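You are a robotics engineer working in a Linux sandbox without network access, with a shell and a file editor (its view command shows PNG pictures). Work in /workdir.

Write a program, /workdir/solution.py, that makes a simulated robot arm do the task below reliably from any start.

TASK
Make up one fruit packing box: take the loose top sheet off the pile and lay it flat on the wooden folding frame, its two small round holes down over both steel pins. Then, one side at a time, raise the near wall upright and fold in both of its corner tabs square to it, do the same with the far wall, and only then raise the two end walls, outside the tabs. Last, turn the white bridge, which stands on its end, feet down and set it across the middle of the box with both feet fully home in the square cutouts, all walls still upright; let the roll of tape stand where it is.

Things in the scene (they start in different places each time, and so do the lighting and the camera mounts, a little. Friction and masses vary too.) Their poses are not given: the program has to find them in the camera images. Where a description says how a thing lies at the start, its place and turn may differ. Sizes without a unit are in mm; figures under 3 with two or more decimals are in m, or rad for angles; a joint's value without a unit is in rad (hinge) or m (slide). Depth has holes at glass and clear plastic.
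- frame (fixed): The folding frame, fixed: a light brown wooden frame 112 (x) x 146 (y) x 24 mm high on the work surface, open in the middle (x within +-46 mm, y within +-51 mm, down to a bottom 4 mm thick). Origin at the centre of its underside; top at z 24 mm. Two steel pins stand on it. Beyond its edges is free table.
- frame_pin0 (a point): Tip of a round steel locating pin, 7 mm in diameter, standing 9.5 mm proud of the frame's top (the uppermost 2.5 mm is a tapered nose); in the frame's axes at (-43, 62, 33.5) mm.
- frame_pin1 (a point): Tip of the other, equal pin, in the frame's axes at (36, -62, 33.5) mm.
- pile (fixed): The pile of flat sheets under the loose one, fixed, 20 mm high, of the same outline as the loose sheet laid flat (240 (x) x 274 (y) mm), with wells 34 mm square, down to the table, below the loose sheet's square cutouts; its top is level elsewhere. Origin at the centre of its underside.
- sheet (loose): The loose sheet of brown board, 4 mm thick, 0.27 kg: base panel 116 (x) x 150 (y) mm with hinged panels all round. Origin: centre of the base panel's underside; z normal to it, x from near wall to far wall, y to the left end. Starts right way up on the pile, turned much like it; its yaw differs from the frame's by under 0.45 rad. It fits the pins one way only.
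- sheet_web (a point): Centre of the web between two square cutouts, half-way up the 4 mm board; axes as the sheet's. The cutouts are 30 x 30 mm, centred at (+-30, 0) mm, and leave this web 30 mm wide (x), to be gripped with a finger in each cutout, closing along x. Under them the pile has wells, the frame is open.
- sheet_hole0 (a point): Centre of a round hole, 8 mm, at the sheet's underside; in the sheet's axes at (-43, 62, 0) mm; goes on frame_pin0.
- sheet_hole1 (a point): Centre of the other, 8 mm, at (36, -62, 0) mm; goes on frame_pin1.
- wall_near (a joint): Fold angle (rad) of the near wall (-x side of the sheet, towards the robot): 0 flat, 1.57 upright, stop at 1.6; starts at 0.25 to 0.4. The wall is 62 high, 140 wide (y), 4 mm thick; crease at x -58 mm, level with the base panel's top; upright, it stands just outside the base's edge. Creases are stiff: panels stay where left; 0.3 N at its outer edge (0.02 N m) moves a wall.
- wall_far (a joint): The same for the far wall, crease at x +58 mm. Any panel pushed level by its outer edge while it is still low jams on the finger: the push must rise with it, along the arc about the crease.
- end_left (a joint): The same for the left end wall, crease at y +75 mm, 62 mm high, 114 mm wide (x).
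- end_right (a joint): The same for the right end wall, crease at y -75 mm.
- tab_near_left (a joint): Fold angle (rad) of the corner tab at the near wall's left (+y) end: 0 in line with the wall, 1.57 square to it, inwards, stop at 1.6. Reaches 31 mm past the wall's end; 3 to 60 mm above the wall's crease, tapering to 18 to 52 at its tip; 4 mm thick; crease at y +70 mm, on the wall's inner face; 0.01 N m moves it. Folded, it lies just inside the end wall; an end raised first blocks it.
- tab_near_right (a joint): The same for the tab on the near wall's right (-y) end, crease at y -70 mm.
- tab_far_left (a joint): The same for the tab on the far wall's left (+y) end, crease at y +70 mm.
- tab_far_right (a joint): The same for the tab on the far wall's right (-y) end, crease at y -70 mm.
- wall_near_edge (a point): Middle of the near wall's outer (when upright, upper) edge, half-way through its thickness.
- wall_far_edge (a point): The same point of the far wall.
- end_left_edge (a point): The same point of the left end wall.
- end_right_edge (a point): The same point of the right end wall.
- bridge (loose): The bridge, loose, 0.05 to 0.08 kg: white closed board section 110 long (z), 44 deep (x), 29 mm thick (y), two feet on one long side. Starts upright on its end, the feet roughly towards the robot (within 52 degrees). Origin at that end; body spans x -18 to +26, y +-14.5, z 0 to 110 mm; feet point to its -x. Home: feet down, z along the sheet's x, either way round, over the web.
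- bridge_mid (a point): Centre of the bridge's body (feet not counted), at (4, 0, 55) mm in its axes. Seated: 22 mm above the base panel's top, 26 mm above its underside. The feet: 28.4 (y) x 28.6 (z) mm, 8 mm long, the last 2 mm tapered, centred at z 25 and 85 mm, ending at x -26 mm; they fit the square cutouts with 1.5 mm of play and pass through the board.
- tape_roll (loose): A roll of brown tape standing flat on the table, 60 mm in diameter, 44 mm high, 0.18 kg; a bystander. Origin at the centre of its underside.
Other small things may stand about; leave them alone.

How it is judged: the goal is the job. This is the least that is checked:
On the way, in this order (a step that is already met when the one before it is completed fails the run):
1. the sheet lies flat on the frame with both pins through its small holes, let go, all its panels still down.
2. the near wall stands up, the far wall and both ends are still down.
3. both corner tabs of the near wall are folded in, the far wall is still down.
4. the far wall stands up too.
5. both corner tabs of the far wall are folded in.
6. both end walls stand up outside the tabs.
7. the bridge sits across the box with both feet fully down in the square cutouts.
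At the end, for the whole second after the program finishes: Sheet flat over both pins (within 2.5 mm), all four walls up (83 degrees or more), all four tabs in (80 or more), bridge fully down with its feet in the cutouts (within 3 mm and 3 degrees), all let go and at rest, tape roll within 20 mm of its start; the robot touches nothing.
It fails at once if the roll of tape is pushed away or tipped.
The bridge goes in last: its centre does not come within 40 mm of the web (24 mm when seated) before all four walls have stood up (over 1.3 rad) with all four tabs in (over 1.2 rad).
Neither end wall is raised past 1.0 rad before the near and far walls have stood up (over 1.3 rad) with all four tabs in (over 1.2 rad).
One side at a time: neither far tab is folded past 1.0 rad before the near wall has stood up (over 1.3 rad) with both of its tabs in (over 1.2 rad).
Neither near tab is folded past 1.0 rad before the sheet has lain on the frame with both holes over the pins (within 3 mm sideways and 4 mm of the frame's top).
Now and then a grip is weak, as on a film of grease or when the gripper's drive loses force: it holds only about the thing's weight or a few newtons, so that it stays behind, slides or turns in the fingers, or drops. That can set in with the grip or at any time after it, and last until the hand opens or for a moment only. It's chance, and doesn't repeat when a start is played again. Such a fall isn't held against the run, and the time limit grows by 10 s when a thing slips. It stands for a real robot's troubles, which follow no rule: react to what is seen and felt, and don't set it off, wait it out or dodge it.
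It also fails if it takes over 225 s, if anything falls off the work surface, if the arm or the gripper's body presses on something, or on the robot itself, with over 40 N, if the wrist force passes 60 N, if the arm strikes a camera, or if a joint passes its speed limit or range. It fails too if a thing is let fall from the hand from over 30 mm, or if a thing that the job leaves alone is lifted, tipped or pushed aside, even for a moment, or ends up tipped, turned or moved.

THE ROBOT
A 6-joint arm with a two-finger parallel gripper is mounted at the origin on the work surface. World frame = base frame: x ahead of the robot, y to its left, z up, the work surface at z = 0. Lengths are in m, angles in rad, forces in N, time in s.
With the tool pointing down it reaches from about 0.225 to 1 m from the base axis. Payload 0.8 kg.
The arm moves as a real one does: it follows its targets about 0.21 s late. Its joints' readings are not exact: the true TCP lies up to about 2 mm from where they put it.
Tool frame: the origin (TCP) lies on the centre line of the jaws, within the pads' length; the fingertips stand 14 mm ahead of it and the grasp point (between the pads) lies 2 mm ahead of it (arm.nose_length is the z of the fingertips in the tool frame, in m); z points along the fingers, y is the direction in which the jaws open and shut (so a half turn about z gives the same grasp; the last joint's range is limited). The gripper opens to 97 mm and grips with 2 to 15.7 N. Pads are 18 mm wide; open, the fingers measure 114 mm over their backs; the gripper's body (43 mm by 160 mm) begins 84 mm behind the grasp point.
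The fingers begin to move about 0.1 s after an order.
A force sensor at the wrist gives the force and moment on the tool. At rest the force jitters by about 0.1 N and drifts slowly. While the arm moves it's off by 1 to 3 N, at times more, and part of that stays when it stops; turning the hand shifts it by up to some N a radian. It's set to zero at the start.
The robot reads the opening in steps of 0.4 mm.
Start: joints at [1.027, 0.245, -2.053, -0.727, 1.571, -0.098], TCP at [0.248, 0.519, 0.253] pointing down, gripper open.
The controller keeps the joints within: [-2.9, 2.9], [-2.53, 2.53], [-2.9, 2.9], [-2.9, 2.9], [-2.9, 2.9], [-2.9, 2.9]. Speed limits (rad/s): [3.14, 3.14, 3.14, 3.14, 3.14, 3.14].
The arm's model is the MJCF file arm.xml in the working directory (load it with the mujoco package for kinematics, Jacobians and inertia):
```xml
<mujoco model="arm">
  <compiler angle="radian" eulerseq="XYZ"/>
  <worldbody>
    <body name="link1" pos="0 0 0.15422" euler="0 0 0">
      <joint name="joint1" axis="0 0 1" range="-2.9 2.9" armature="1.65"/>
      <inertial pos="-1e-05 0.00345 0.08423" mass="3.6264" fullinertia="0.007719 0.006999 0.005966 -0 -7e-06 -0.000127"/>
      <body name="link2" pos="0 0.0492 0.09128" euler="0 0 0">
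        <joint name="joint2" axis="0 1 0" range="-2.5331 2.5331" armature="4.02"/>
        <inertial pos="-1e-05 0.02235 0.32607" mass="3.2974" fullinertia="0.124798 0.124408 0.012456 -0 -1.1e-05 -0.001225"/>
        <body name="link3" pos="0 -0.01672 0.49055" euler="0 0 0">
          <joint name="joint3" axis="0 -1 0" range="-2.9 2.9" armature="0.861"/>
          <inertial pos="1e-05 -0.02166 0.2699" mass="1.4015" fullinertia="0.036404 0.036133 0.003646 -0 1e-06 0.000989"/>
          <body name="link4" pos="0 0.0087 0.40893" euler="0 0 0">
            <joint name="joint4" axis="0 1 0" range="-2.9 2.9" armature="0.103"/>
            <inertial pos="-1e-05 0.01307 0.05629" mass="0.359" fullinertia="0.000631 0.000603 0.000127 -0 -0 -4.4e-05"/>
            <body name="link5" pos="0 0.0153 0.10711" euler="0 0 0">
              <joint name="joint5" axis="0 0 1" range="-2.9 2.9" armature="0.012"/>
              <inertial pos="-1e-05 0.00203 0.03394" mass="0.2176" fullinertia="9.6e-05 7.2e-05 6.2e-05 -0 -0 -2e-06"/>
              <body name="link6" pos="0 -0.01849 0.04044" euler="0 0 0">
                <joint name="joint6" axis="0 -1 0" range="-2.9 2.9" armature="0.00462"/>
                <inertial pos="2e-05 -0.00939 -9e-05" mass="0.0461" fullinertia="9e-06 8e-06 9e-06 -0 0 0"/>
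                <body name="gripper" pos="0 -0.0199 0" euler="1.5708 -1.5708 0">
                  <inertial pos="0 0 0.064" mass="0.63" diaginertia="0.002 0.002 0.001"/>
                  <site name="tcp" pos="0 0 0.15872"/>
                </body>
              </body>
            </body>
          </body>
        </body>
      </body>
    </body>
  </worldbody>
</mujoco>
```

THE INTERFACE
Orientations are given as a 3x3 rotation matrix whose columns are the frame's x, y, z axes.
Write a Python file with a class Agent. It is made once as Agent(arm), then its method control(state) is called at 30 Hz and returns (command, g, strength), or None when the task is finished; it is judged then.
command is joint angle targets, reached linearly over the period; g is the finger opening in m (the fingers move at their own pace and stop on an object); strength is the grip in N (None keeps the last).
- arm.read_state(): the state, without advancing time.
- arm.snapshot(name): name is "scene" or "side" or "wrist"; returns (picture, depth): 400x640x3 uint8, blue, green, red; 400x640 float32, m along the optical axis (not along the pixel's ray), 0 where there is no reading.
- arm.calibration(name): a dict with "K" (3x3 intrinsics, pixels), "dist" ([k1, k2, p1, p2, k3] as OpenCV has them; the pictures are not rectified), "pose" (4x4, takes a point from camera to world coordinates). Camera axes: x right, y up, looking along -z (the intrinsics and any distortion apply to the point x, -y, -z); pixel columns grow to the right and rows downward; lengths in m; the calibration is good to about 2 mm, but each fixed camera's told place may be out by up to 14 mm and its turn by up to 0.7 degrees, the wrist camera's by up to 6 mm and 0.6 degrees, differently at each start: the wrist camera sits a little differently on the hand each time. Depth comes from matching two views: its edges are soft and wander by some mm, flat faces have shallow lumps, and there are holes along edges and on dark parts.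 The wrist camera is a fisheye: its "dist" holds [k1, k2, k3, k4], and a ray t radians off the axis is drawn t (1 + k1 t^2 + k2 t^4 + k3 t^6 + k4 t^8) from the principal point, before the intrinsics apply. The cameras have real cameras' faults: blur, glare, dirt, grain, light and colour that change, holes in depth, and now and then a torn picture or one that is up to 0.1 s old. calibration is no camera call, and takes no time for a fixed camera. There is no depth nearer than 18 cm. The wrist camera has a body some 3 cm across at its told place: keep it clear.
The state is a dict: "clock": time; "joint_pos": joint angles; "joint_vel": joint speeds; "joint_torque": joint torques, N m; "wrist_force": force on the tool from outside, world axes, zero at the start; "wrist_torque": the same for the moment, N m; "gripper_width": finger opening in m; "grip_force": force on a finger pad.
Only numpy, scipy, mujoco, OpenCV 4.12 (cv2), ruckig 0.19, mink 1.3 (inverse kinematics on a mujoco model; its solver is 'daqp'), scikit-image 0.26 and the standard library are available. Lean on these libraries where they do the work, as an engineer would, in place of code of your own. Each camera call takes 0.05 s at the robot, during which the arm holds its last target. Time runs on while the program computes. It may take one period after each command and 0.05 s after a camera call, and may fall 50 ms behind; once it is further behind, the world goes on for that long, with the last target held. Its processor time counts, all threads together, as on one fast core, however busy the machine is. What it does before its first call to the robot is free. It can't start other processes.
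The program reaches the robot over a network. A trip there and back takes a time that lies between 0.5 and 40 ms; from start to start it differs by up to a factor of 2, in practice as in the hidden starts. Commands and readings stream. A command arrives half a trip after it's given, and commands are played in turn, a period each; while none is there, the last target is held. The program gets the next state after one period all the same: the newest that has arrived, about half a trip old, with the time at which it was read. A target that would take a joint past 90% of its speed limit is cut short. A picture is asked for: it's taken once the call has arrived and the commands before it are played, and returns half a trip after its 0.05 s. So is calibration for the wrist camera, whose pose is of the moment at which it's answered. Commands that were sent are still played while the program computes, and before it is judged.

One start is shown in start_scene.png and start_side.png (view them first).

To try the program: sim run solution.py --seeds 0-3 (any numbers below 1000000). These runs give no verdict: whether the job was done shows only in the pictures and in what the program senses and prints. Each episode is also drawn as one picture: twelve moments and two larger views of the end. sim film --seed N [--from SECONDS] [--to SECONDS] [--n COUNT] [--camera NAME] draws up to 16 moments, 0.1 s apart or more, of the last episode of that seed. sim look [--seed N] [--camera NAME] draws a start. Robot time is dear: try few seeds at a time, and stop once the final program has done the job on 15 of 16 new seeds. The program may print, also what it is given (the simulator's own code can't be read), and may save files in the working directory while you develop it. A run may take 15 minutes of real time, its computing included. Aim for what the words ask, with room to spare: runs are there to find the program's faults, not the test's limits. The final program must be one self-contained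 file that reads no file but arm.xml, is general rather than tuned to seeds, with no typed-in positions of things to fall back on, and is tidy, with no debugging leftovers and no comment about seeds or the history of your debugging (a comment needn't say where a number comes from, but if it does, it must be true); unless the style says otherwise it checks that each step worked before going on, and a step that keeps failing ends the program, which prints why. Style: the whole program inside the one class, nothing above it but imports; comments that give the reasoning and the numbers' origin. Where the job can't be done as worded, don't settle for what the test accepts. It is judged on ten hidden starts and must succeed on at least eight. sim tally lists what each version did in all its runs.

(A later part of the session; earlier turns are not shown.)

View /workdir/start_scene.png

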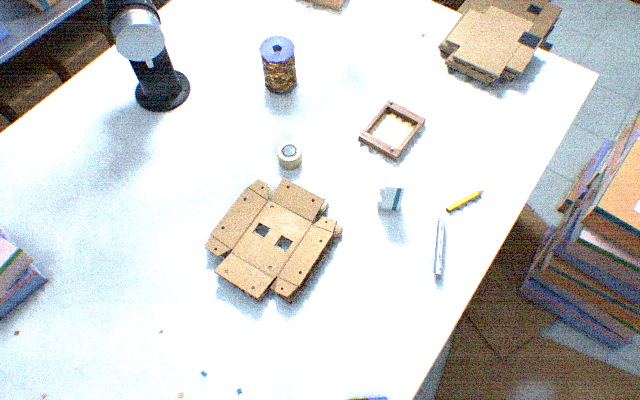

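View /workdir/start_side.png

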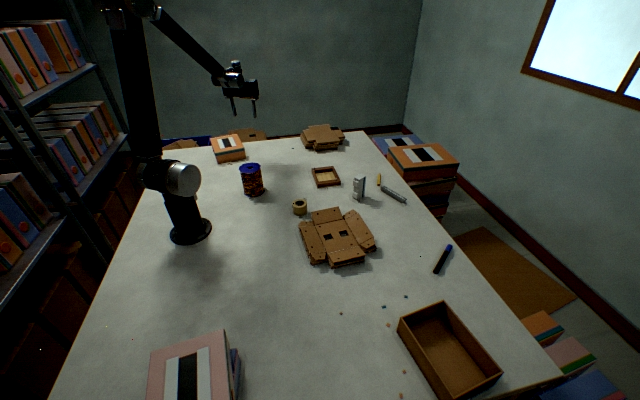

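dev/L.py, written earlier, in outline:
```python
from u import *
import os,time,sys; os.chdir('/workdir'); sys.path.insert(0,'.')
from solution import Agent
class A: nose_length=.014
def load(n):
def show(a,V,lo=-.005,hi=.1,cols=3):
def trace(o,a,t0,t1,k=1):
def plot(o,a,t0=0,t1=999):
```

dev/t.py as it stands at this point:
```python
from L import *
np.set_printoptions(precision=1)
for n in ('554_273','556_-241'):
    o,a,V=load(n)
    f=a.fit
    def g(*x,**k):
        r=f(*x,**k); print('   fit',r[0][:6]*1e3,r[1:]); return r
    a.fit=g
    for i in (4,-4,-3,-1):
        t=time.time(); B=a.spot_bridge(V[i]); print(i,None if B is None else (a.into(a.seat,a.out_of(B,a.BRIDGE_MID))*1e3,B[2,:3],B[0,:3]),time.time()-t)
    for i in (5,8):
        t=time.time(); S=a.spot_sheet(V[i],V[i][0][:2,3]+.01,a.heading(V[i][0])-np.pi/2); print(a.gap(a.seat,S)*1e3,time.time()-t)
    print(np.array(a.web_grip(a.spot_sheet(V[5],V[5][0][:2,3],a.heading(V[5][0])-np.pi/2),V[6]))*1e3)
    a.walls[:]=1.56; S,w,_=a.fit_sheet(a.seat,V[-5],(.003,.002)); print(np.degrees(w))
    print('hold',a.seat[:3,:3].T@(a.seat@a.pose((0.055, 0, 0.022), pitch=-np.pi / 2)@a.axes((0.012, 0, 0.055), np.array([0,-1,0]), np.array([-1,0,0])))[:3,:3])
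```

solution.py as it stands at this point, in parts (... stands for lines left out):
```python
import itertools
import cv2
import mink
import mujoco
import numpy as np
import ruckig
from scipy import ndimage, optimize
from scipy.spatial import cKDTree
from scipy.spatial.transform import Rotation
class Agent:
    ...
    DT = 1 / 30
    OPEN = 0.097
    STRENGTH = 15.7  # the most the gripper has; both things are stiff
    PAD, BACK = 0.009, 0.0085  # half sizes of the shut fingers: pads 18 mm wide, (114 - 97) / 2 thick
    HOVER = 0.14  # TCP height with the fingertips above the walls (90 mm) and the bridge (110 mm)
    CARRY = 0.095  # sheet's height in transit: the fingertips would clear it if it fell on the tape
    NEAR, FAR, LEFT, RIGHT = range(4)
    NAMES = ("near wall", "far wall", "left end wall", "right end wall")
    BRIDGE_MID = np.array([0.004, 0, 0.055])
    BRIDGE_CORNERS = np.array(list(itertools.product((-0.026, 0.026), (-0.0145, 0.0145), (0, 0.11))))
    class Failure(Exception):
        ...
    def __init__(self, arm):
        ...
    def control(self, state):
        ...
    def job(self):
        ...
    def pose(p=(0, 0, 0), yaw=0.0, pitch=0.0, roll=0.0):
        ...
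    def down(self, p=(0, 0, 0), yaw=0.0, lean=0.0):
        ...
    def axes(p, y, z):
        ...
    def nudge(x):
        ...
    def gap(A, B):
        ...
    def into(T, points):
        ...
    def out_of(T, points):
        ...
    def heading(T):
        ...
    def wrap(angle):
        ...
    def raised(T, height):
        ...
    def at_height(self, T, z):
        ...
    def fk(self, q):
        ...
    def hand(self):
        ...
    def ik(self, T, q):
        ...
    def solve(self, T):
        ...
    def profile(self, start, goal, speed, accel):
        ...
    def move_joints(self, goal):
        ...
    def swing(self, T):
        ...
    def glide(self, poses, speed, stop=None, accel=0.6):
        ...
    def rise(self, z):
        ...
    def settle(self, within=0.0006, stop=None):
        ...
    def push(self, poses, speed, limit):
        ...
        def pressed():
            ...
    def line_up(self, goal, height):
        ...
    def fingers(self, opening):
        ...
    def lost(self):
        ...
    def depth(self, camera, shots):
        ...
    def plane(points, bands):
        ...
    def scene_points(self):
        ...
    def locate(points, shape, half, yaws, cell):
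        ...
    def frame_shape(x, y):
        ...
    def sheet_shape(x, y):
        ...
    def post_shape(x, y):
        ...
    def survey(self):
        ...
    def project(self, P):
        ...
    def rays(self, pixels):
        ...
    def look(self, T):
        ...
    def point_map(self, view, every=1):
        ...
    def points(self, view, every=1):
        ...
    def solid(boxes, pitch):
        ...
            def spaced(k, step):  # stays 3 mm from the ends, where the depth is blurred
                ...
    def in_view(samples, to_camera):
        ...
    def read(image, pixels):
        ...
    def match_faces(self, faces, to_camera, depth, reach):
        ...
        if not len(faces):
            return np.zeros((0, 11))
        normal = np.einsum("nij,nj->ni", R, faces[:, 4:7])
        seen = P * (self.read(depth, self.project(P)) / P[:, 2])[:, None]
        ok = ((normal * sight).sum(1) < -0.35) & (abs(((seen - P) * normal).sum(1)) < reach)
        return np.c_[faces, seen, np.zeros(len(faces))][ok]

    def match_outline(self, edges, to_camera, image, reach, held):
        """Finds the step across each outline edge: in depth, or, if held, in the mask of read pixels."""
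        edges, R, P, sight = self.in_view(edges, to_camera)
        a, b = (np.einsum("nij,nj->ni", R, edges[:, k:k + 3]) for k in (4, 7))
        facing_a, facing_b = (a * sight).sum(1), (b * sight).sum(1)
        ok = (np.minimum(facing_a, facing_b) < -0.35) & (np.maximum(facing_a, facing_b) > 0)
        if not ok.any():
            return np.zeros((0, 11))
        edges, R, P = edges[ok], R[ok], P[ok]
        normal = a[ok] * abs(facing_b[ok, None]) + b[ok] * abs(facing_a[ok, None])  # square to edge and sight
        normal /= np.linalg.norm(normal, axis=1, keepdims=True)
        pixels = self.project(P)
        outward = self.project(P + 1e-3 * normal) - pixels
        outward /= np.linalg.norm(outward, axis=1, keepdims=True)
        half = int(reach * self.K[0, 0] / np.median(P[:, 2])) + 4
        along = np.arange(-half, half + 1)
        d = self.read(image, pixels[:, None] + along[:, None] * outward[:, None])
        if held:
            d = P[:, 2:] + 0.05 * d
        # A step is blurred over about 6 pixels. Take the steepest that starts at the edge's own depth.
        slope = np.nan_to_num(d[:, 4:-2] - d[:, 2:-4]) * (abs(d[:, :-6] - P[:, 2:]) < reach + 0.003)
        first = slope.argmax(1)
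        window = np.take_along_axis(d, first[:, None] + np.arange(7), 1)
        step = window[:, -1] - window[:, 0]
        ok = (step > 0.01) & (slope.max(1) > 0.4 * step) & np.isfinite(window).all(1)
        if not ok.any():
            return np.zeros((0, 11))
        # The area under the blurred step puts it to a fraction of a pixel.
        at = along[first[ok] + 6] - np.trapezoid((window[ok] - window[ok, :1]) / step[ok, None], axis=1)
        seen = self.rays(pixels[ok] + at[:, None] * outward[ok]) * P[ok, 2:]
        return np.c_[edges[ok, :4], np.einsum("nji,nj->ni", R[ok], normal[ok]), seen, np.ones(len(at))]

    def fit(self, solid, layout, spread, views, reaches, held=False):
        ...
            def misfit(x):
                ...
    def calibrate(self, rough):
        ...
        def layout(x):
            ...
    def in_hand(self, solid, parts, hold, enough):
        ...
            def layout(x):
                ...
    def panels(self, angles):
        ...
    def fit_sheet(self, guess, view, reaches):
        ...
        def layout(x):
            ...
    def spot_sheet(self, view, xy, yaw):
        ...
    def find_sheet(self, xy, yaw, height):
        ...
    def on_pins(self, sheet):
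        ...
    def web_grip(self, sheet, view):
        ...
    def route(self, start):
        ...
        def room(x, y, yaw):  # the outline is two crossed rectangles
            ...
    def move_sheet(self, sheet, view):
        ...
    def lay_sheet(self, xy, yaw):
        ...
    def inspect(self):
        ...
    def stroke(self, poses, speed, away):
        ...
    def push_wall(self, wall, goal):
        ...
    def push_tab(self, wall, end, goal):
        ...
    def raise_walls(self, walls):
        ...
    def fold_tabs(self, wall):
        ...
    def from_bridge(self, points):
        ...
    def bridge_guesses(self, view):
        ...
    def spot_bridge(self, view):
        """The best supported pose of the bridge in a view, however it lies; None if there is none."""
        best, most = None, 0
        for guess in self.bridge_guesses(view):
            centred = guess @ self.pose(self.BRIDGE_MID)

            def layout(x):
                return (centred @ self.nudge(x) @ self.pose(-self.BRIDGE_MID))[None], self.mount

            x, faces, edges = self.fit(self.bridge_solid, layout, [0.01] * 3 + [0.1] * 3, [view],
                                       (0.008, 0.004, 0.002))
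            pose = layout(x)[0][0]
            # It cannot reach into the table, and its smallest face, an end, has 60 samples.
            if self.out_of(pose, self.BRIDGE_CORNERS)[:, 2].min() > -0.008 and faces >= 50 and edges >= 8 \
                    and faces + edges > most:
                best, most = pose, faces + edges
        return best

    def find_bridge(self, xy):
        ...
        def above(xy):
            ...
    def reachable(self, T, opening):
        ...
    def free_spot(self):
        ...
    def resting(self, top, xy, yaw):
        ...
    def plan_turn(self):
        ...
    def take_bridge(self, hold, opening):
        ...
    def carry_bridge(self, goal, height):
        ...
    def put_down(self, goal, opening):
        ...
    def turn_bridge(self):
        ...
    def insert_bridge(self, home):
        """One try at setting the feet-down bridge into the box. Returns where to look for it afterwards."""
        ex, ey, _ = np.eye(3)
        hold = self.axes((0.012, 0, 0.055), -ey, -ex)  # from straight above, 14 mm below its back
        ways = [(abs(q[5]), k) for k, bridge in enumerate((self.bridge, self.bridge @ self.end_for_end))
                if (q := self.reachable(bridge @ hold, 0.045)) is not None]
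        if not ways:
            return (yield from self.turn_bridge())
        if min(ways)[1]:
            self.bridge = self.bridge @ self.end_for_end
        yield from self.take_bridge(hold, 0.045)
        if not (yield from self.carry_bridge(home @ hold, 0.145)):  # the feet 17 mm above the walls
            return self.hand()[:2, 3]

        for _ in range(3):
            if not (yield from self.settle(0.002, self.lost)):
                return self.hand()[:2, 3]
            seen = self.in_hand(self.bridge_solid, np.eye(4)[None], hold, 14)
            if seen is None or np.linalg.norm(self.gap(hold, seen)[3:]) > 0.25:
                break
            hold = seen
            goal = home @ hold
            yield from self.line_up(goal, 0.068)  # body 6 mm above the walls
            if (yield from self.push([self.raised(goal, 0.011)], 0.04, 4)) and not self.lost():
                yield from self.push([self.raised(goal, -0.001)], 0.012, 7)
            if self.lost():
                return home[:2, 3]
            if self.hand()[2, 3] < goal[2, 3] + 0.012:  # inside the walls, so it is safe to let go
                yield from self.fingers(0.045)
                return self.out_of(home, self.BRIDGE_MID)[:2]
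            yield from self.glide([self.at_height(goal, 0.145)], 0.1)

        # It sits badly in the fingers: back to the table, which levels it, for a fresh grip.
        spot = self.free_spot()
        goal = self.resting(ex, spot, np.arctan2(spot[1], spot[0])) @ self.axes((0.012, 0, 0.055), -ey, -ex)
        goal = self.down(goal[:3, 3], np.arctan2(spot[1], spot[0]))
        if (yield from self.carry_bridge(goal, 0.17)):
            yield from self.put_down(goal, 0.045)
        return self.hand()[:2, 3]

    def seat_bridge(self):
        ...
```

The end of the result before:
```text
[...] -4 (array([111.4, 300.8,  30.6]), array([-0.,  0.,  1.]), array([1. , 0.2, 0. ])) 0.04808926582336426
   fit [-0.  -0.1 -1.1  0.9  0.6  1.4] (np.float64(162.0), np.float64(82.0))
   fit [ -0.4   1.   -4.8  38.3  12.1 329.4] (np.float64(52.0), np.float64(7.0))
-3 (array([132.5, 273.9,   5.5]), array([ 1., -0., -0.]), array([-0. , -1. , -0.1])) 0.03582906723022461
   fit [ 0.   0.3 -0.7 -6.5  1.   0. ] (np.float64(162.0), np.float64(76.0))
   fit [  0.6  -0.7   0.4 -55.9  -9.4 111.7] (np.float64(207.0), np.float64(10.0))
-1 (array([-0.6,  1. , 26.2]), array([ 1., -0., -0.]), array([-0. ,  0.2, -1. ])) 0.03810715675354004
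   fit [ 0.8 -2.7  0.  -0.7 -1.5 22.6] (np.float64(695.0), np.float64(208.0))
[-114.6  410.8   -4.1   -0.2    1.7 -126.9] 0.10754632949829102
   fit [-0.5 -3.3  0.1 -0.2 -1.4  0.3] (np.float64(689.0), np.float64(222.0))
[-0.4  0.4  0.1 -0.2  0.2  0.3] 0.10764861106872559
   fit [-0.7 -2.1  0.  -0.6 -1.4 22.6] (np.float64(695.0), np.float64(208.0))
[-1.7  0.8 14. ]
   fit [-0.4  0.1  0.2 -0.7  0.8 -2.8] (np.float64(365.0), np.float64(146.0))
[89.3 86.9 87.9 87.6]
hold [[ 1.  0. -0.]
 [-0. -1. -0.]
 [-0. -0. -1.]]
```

```bash
cd /workdir; python - <<'E'
s=open('solution.py').read()
def rep(a,b,n=1):
    global s
    assert s.count(a)==1,a
    s=s.replace(a,b)
rep('''    def match_outline(self, edges, to_camera, image, reach, held):
        """Finds the step across each outline edge: in depth, or, if held, in the mask of read pixels."""
        edges, R, P, sight''','''    def outline(self, edges, to_camera):
        """Edge samples with one face towards the camera and one away, and normals square to edge and sight."""
        edges, R, P, sight''')
rep('''        if not ok.any():
            return np.zeros((0, 11))
        edges, R, P = edges[ok], R[ok], P[ok]
        normal = a[ok] * abs(facing_b[ok, None]) + b[ok] * abs(facing_a[ok, None])  # square to edge and sight
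        normal /= np.linalg.norm(normal, axis=1, keepdims=True)
''','''        normal = a[ok] * abs(facing_b[ok, None]) + b[ok] * abs(facing_a[ok, None])
        return edges[ok], R[ok], P[ok], normal / np.linalg.norm(normal, axis=1, keepdims=True)

    def match_outline(self, edges, to_camera, image, reach, held):
        """Finds the step across the outline: in depth, or, if held, in the mask of read pixels."""
        edges, R, P, normal = self.outline(edges, to_camera)
        if not len(edges):
            return np.zeros((0, 11))
''')
rep('''            # It cannot reach into the table, and its smallest face, an end, has 60 samples.
            if self.out_of(pose, self.BRIDGE_CORNERS)[:, 2].min() > -0.008 and faces >= 50 and edges >= 8 \\
                    and faces + edges > most:
                best, most = pose, faces + edges
''','''            due = len(self.outline(self.bridge_solid[1], np.linalg.inv(view[0] @ self.mount) @ pose[None])[0])
            # It cannot reach into the table; its smallest face, an end, has 60 samples; and
            # unlike a patch of the frame or the box it stands out along much of its outline.
            if self.out_of(pose, self.BRIDGE_CORNERS)[:, 2].min() > -0.005 and faces >= 50 and edges > 0.3 * due \\
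                    and faces + 3 * edges > most:
                best, most = pose, faces + 3 * edges
''')
rep('''        goal = self.resting(ex, spot, np.arctan2(spot[1], spot[0])) @ self.axes((0.012, 0, 0.055), -ey, -ex)
        goal = self.down(goal[:3, 3], np.arctan2(spot[1], spot[0]))
''','''        goal = self.down((*spot, hold[0, 3] + 0.026), np.arctan2(spot[1], spot[0]))
''')
open('solution.py','w').write(s)
E
cd dev; cat > syn.py <<'E'
from L import *
from scipy import ndimage as ndi
rng=np.random.default_rng(0)
def render(a,hand,boxes,fm):
    C=hand@a.mount; R=a.grid@C[:3,:3].T; o=C[:3,3]; d=-o[2]/R[...,2]
    for T,lo,hi in boxes:
        lo,hi=np.array(lo)/1e3,np.array(hi)/1e3; r=R@T[:3,:3]; p=a.into(T,o)
        with np.errstate(all='ignore'): t1=(lo-p)/r; t2=(hi-p)/r
        tn=np.minimum(t1,t2).max(2); tf=np.maximum(t1,t2).min(2); d=np.where((tn<tf)&(tn>0)&(tn<d),tn,d)
    g=np.mgrid[:400,:640].astype(float)+[ndi.gaussian_filter(rng.normal(size=(400,640)),6)*10 for _ in 'ab']
    d=ndi.gaussian_filter(ndi.map_coordinates(d,g,order=1,mode='nearest'),1.1)+rng.normal(size=d.shape)*.0005+ndi.gaussian_filter(rng.normal(size=d.shape),5)*.004
    d[fm|(d<.18)]=np.nan
    return hand,d.astype('f4')
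def bridge_boxes(B): return [(B,(-18,-14.5,0),(26,14.5,110))]+[(B,(-26,-14.2,z-14.3),(-18,14.2,z+14.3)) for z in (25,85)]
def sheet_boxes(a,S,w): 
    P=S@a.panels(w)
    return [(S,*b) for b in [((-58,15,0),(58,75,4)),((-58,-75,0),(58,-15,4)),((-58,-15,0),(-45,15,4)),((45,-15,0),(58,15,4)),((-15,-15,0),(15,15,4))]]+[(P[1+k],(0,-x,-4),(62,x,0)) for k,x in enumerate((70 if w[0]>1 else 98,)*2+(57,57))]
def world(a):
    F=a.frame; Pi=a.pose((.4935,-.2,0)); 
    return [(F,(-56,51,0),(56,73,24)),(F,(-56,-73,0),(56,-51,24)),(F,(-56,-51,0),(-46,51,24)),(F,(46,-51,0),(56,51,24)),(Pi,(-120,-101,0),(120,101,20)),(Pi,(-57,-137,0),(57,137,20))]+[(a.pose((.443,.015,0),y),(-28,-11,0),(28,11,44)) for y in np.arange(4)*np.pi/4]
if __name__=='__main__':
    o,a,V=load('554_273'); fm=np.isnan(V[4][1]); np.set_printoptions(precision=1)
    a.walls[:]=1.55; W=world(a)+sheet_boxes(a,a.seat,a.walls)
    panel=np.array([(u,v,-.002) for u in np.arange(0,.063,.0062) for v in np.arange(-.06,.061,.005)])
    th=a.things.copy(); th=th[th[:,2]<.135]; m=np.abs(th[:,:2]-(.4935,-.2)).max(1)<.15; th[m,2]=.02; th=th[np.hypot(th[:,0]-.64,th[:,1]-.02)>.1]
    a.things=np.vstack([th]+[a.out_of(a.seat@T,panel) for T in a.panels(a.walls)[1:]])
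    E=np.eye(3); sym=a.end_for_end
    for i in range(48):
        top=[E[0],-E[0],E[1],-E[1],E[2],-E[2]][i%6]; yaw=rng.uniform(-3.14,3.14); where=('table','table','table','box','tilt','pile','box','table')[i//6]
        xy={'table':np.array([.63,.05])+rng.uniform(-.05,.05,2),'pile':np.array([.52,-.2])}.get(where,a.seat[:2,3]+[0,rng.uniform(-.03,.03)])
        if where in('box','tilt'): yaw=a.heading(a.seat)+(0,0,np.pi/2,np.pi/2,0,0)[i%6]
        B=a.resting(top,xy,yaw)
        if where in('box','tilt') and abs(top[2])<.5:
            yaw+=a.heading(a.seat)-np.arctan2(B[1,2],B[0,2]); B=a.resting(top,xy,yaw)
        if where!='table': B=a.raised(B,.02 if where=='pile' else .028)
        if where=='tilt':
            c=a.pose(a.out_of(B,a.BRIDGE_MID),a.heading(a.seat)); B=a.raised(c@a.pose((.01,0,0),0,-.6)@np.linalg.inv(c)@B,.03)
        p=xy+rng.uniform(-.025,.025,2); hand=a.pose((*p,0),np.arctan2(p[1],p[0]))@a.down((-.05,0,.2))
        v=render(a,hand,W+bridge_boxes(B),fm); t=time.time(); R=a.spot_bridge(v); t=time.time()-t
        if R is None: print(where,top,'NOT FOUND'); show(a,[v]); continue
        M=a.pose(a.BRIDGE_MID); e=min((a.gap(B@M,X@M) for X in (R,R@sym)),key=lambda e:np.abs(e).max())
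        a.bridge=R; seq=[]; t1=time.time()
        try:
            while a.bridge[2,0]<.8 and len(seq)<5:
                h,op,rest=a.plan_turn(); a.bridge=rest; seq.append((rest[2,:3].round().astype(int).tolist()))
        except Exception as x: seq.append(str(x))
        print(where,top,e*1e3,round(t,2),seq,round(time.time()-t1,2))
    for i in range(3):
        v=render(a,a.down((*[(.45,.05),(.55,.27),(.5,-.15)][i],.2)),W,fm); print('empty',a.spot_bridge(v))
E
OMP_NUM_THREADS=1 python syn.py; OMP_NUM_THREADS=1 python t.py | grep -v fit
```

```text
table [1. 0. 0.] [ 0.   0.1  0.   3.1  2.8 -3.7] 0.02 [] 0.0
table [-1. -0. -0.] [ 0.   0.1 -0.2  1.2 -0.4  1.5] 0.17 [[0, 0, 1], [1, 0, 0]] 0.07
table [0. 1. 0.] [ 0.   0.1  0.1  0.9 -1.7  0.3] 0.04 [[0, 0, 1], [1, 0, 0]] 0.05
table [-0. -1. -0.] [ 0.2  0.1 -0.1  2.4 -3.3 -2.4] 0.04 [[0, 0, -1], [1, 0, 0]] 0.07
table [0. 0. 1.] [ -0.2  -0.4   0.1  -4.3   3.6 -11.8] 0.03 [[1, 0, 0]] 0.03
table [-0. -0. -1.] [-0.1  0.1 -0.1 -1.6 -1.6  6.7] 0.07 [[1, 0, 0]] 0.03
table [1. 0. 0.] [-0.1 -0.4 -0.5  1.3 -3.3 11.4] 0.11 [] 0.0
table [-1. -0. -0.] NOT FOUND
table [0. 1. 0.] [-0.1  0.  -0.1 -2.4 -5.5  1.6] 0.03 [[0, 0, -1], [1, 0, 0]] 0.05
table [-0. -1. -0.] [-0.1 -0.  -0.1 -1.3 -0.3  2.7] 0.04 [[0, 0, 1], [1, 0, 0]] 0.06
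table [0. 0. 1.] [-0.1  0.2 -0.1 -1.4  1.3  8.6] 0.09 [[0, 0, 1], [1, 0, 0]] 0.05
table [-0. -0. -1.] [ -0.3   0.9   0.  -22.3  -6.7  -6.8] 0.04 [[1, 0, 0]] 0.03
table [1. 0. 0.] [ -0.1   0.1  -0.2  -1.7  -0.7 -12.6] 0.02 [] 0.0
table [-1. -0. -0.] NOT FOUND
table [0. 1. 0.] [ 0.   0.1  0.  -2.4 -0.5 -5.1] 0.04 [[0, 0, 1], [1, 0, 0]] 0.04
table [-0. -1. -0.] [ 0.1  0.  -0.3 -1.3 -1.6  1.3] 0.04 [[0, 0, 1], [1, 0, 0]] 0.06
table [0. 0. 1.] [-0.6  0.2  0.   4.   8.2 -1.4] 0.03 [[0, 0, 1], [1, 0, 0]] 0.04
table [-0. -0. -1.] [-0.  -0.5 -0.2 12.9 -1.3 -2.2] 0.08 [[1, 0, 0]] 0.03
box [1. 0. 0.] [-0.1 -0.1  0.8 -2.9  1.5 -2.6] 0.07 [] 0.0
box [-1. -0. -0.] NOT FOUND
box [0. 1. 0.] [-0.1  0.  -0.1  2.6 -0.6 -2.6] 0.08 [[0, 1, 0], [0, 0, 1], [1, 0, 0]] 0.05
box [-0. -1. -0.] [-0.2 -0.   0.3  1.   0.8  1.3] 0.06 [[0, 1, 0], [0, 1, 0], [0, 1, 0], [0, 1, 0], [0, 1, 0]] 0.14
box [0. 0. 1.] [ 0.3  0.1 -0.1  6.3 -2.5 -2.4] 0.03 [[1, 0, 0]] 0.02
box [-0. -0. -1.] [-0.2  0.4  0.1 -6.9 -5.1 -0.2] 0.07 [[1, 0, 0]] 0.02
tilt [1. 0. 0.] NOT FOUND
tilt [-1. -0. -0.] NOT FOUND
tilt [0. 1. 0.] [ -0.   -0.   -0.   -3.1  -0.2 -10.8] 0.07 [[0, 0, 1], [1, 0, 0]] 0.03
tilt [-0. -1. -0.] [ 0.1  0.   0.1 -2.7  0.  -1.3] 0.06 [[0, 0, -1], [1, 0, 0]] 0.03
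tilt [0. 0. 1.] [-0.1  0.  -0.   0.3 -1.8 -4.5] 0.07 [[1, 0, 0]] 0.03
tilt [-0. -0. -1.] [ 0.  -0.   0.  -1.3  0.   0.5] 0.12 [[0, 0, 1], [1, 0, 0]] 0.05
pile [1. 0. 0.] [-0.1 -0.   0.1  6.3  0.5  5.4] 0.02 [] 0.0
pile [-1. -0. -0.] [-0.1  0.2 -0.1 -5.2 -2.2  6.8] 0.14 [[0, 0, -1], [1, 0, 0]] 0.07
pile [0. 1. 0.] [-0.   0.1  0.1 -3.8 -5.9 -4.4] 0.04 [[0, 0, 1], [1, 0, 0]] 0.06
pile [-0. -1. -0.] [   0.2    0.    -0.1   -1.7 3139.1    2. ] 0.04 [[0, 0, 1], [1, 0, 0]] 0.05
pile [0. 0. 1.] [ 0.3  0.7  0.   9.7 -5.7  6.2] 0.03 [[1, 0, 0]] 0.03
pile [-0. -0. -1.] [ 0.3 -0.  -0.   0.5  5.1 -6. ] 0.03 [[0, 0, 1], [1, 0, 0]] 0.05
box [1. 0. 0.] [-0.  -0.1  0.1 -2.2  2.4 12.1] 0.05 [] 0.0
box [-1. -0. -0.] NOT FOUND
box [0. 1. 0.] [-0.  -0.   0.3  0.3 -0.7 -0.7] 0.07 [[0, 1, 0], [0, 1, 0], [0, 1, 0], [0, 1, 0], [0, 1, 0]] 0.14
box [-0. -1. -0.] [ 0.1 -0.  -0.3 -0.3  2.8 -1.6] 0.08 [[0, 1, 0], [0, 1, 0], [0, 1, 0], [0, 1, 0], [0, 1, 0]] 0.14
box [0. 0. 1.] [ 0.1  0.1  0.  -2.2 -1.1 -5.7] 0.03 [[1, 0, 0]] 0.02
box [-0. -0. -1.] [-0.1  0.3 -0.1 -5.5 -2.5 -2.5] 0.03 [[1, 0, 0]] 0.02
table [1. 0. 0.] [ 0.1  0.2 -0.5  3.6 -1.   7.2] 0.02 [] 0.0
table [-1. -0. -0.] [-0.   0.1  0.3 -5.3 -3.2  2.5] 0.12 [[0, 0, 1], [1, 0, 0]] 0.07
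table [0. 1. 0.] [ 0.1 -0.  -0.1  0.8  5.4  7.5] 0.07 [[0, 0, 1], [1, 0, 0]] 0.04
table [-0. -1. -0.] [-0.2  0.   0.3  0.5  0.9  3. ] 0.04 [[0, 1, 0], [0, 1, 0], [0, 1, 0], [0, 1, 0], [0, 1, 0]] 0.17
table [0. 0. 1.] [ 0.2  0.2 -0.1  4.4 -2.5  4.2] 0.04 [[1, 0, 0]] 0.02
table [-0. -0. -1.] [ -0.7   0.7  -0.1 -12.3  -4.3  -2.9] 0.06 [[1, 0, 0]] 0.03
empty None
empty None
empty None
4 (array([  64.8, -291.7,   31.5]), array([-0.,  0.,  1.]), array([ 0.9, -0.3,  0. ])) 0.11789107322692871
-4 (array([  64.7, -292. ,   31.6]), array([-0.,  0.,  1.]), array([ 0.9, -0.3,  0. ])) 0.03867483139038086
-3 (array([  87.4, -316.1,    6.5]), array([ 1.,  0., -0.]), array([-0. ,  1. , -0.1])) 0.05698585510253906
-1 (array([ 0.1, -0.8, 26.1]), array([1., 0., 0.]), array([ 0. , -0.1, -1. ])) 0.02568364143371582
[-132.2 -458.2   -2.7   -3.6   -0.5 -165.7] 0.1311783790588379
[-0.1  0.1  0.1 -1.9  0.5 -0.9] 0.1277167797088623
[ 5.3 -0.1 14. ]
[91.2 88.1 87.9 87.8]
hold [[ 1. -0. -0.]
 [ 0. -1.  0.]
 [-0.  0. -1.]]
4 (array([111.6, 300.7,  30.6]), array([-0.,  0.,  1.]), array([ 1. ,  0.2, -0. ])) 0.04070115089416504
-4 (array([111.4, 300.8,  30.6]), array([-0.,  0.,  1.]), array([1. , 0.2, 0. ])) 0.053942203521728516
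-3 (array([132.5, 273.9,   5.5]), array([ 1., -0., -0.]), array([-0. , -1. , -0.1])) 0.03989362716674805
-1 (array([-0.6,  1. , 26.2]), array([ 1., -0., -0.]), array([-0. ,  0.2, -1. ])) 0.044301748275756836
[-114.6  410.8   -4.1   -0.2    1.7 -126.9] 0.13407397270202637
[-0.4  0.4  0.1 -0.2  0.2  0.3] 0.11840391159057617
[-1.7  0.8 14. ]
[89.3 86.9 87.9 87.6]
hold [[ 1.  0. -0.]
 [-0. -1. -0.]
 [-0. -0. -1.]]
```

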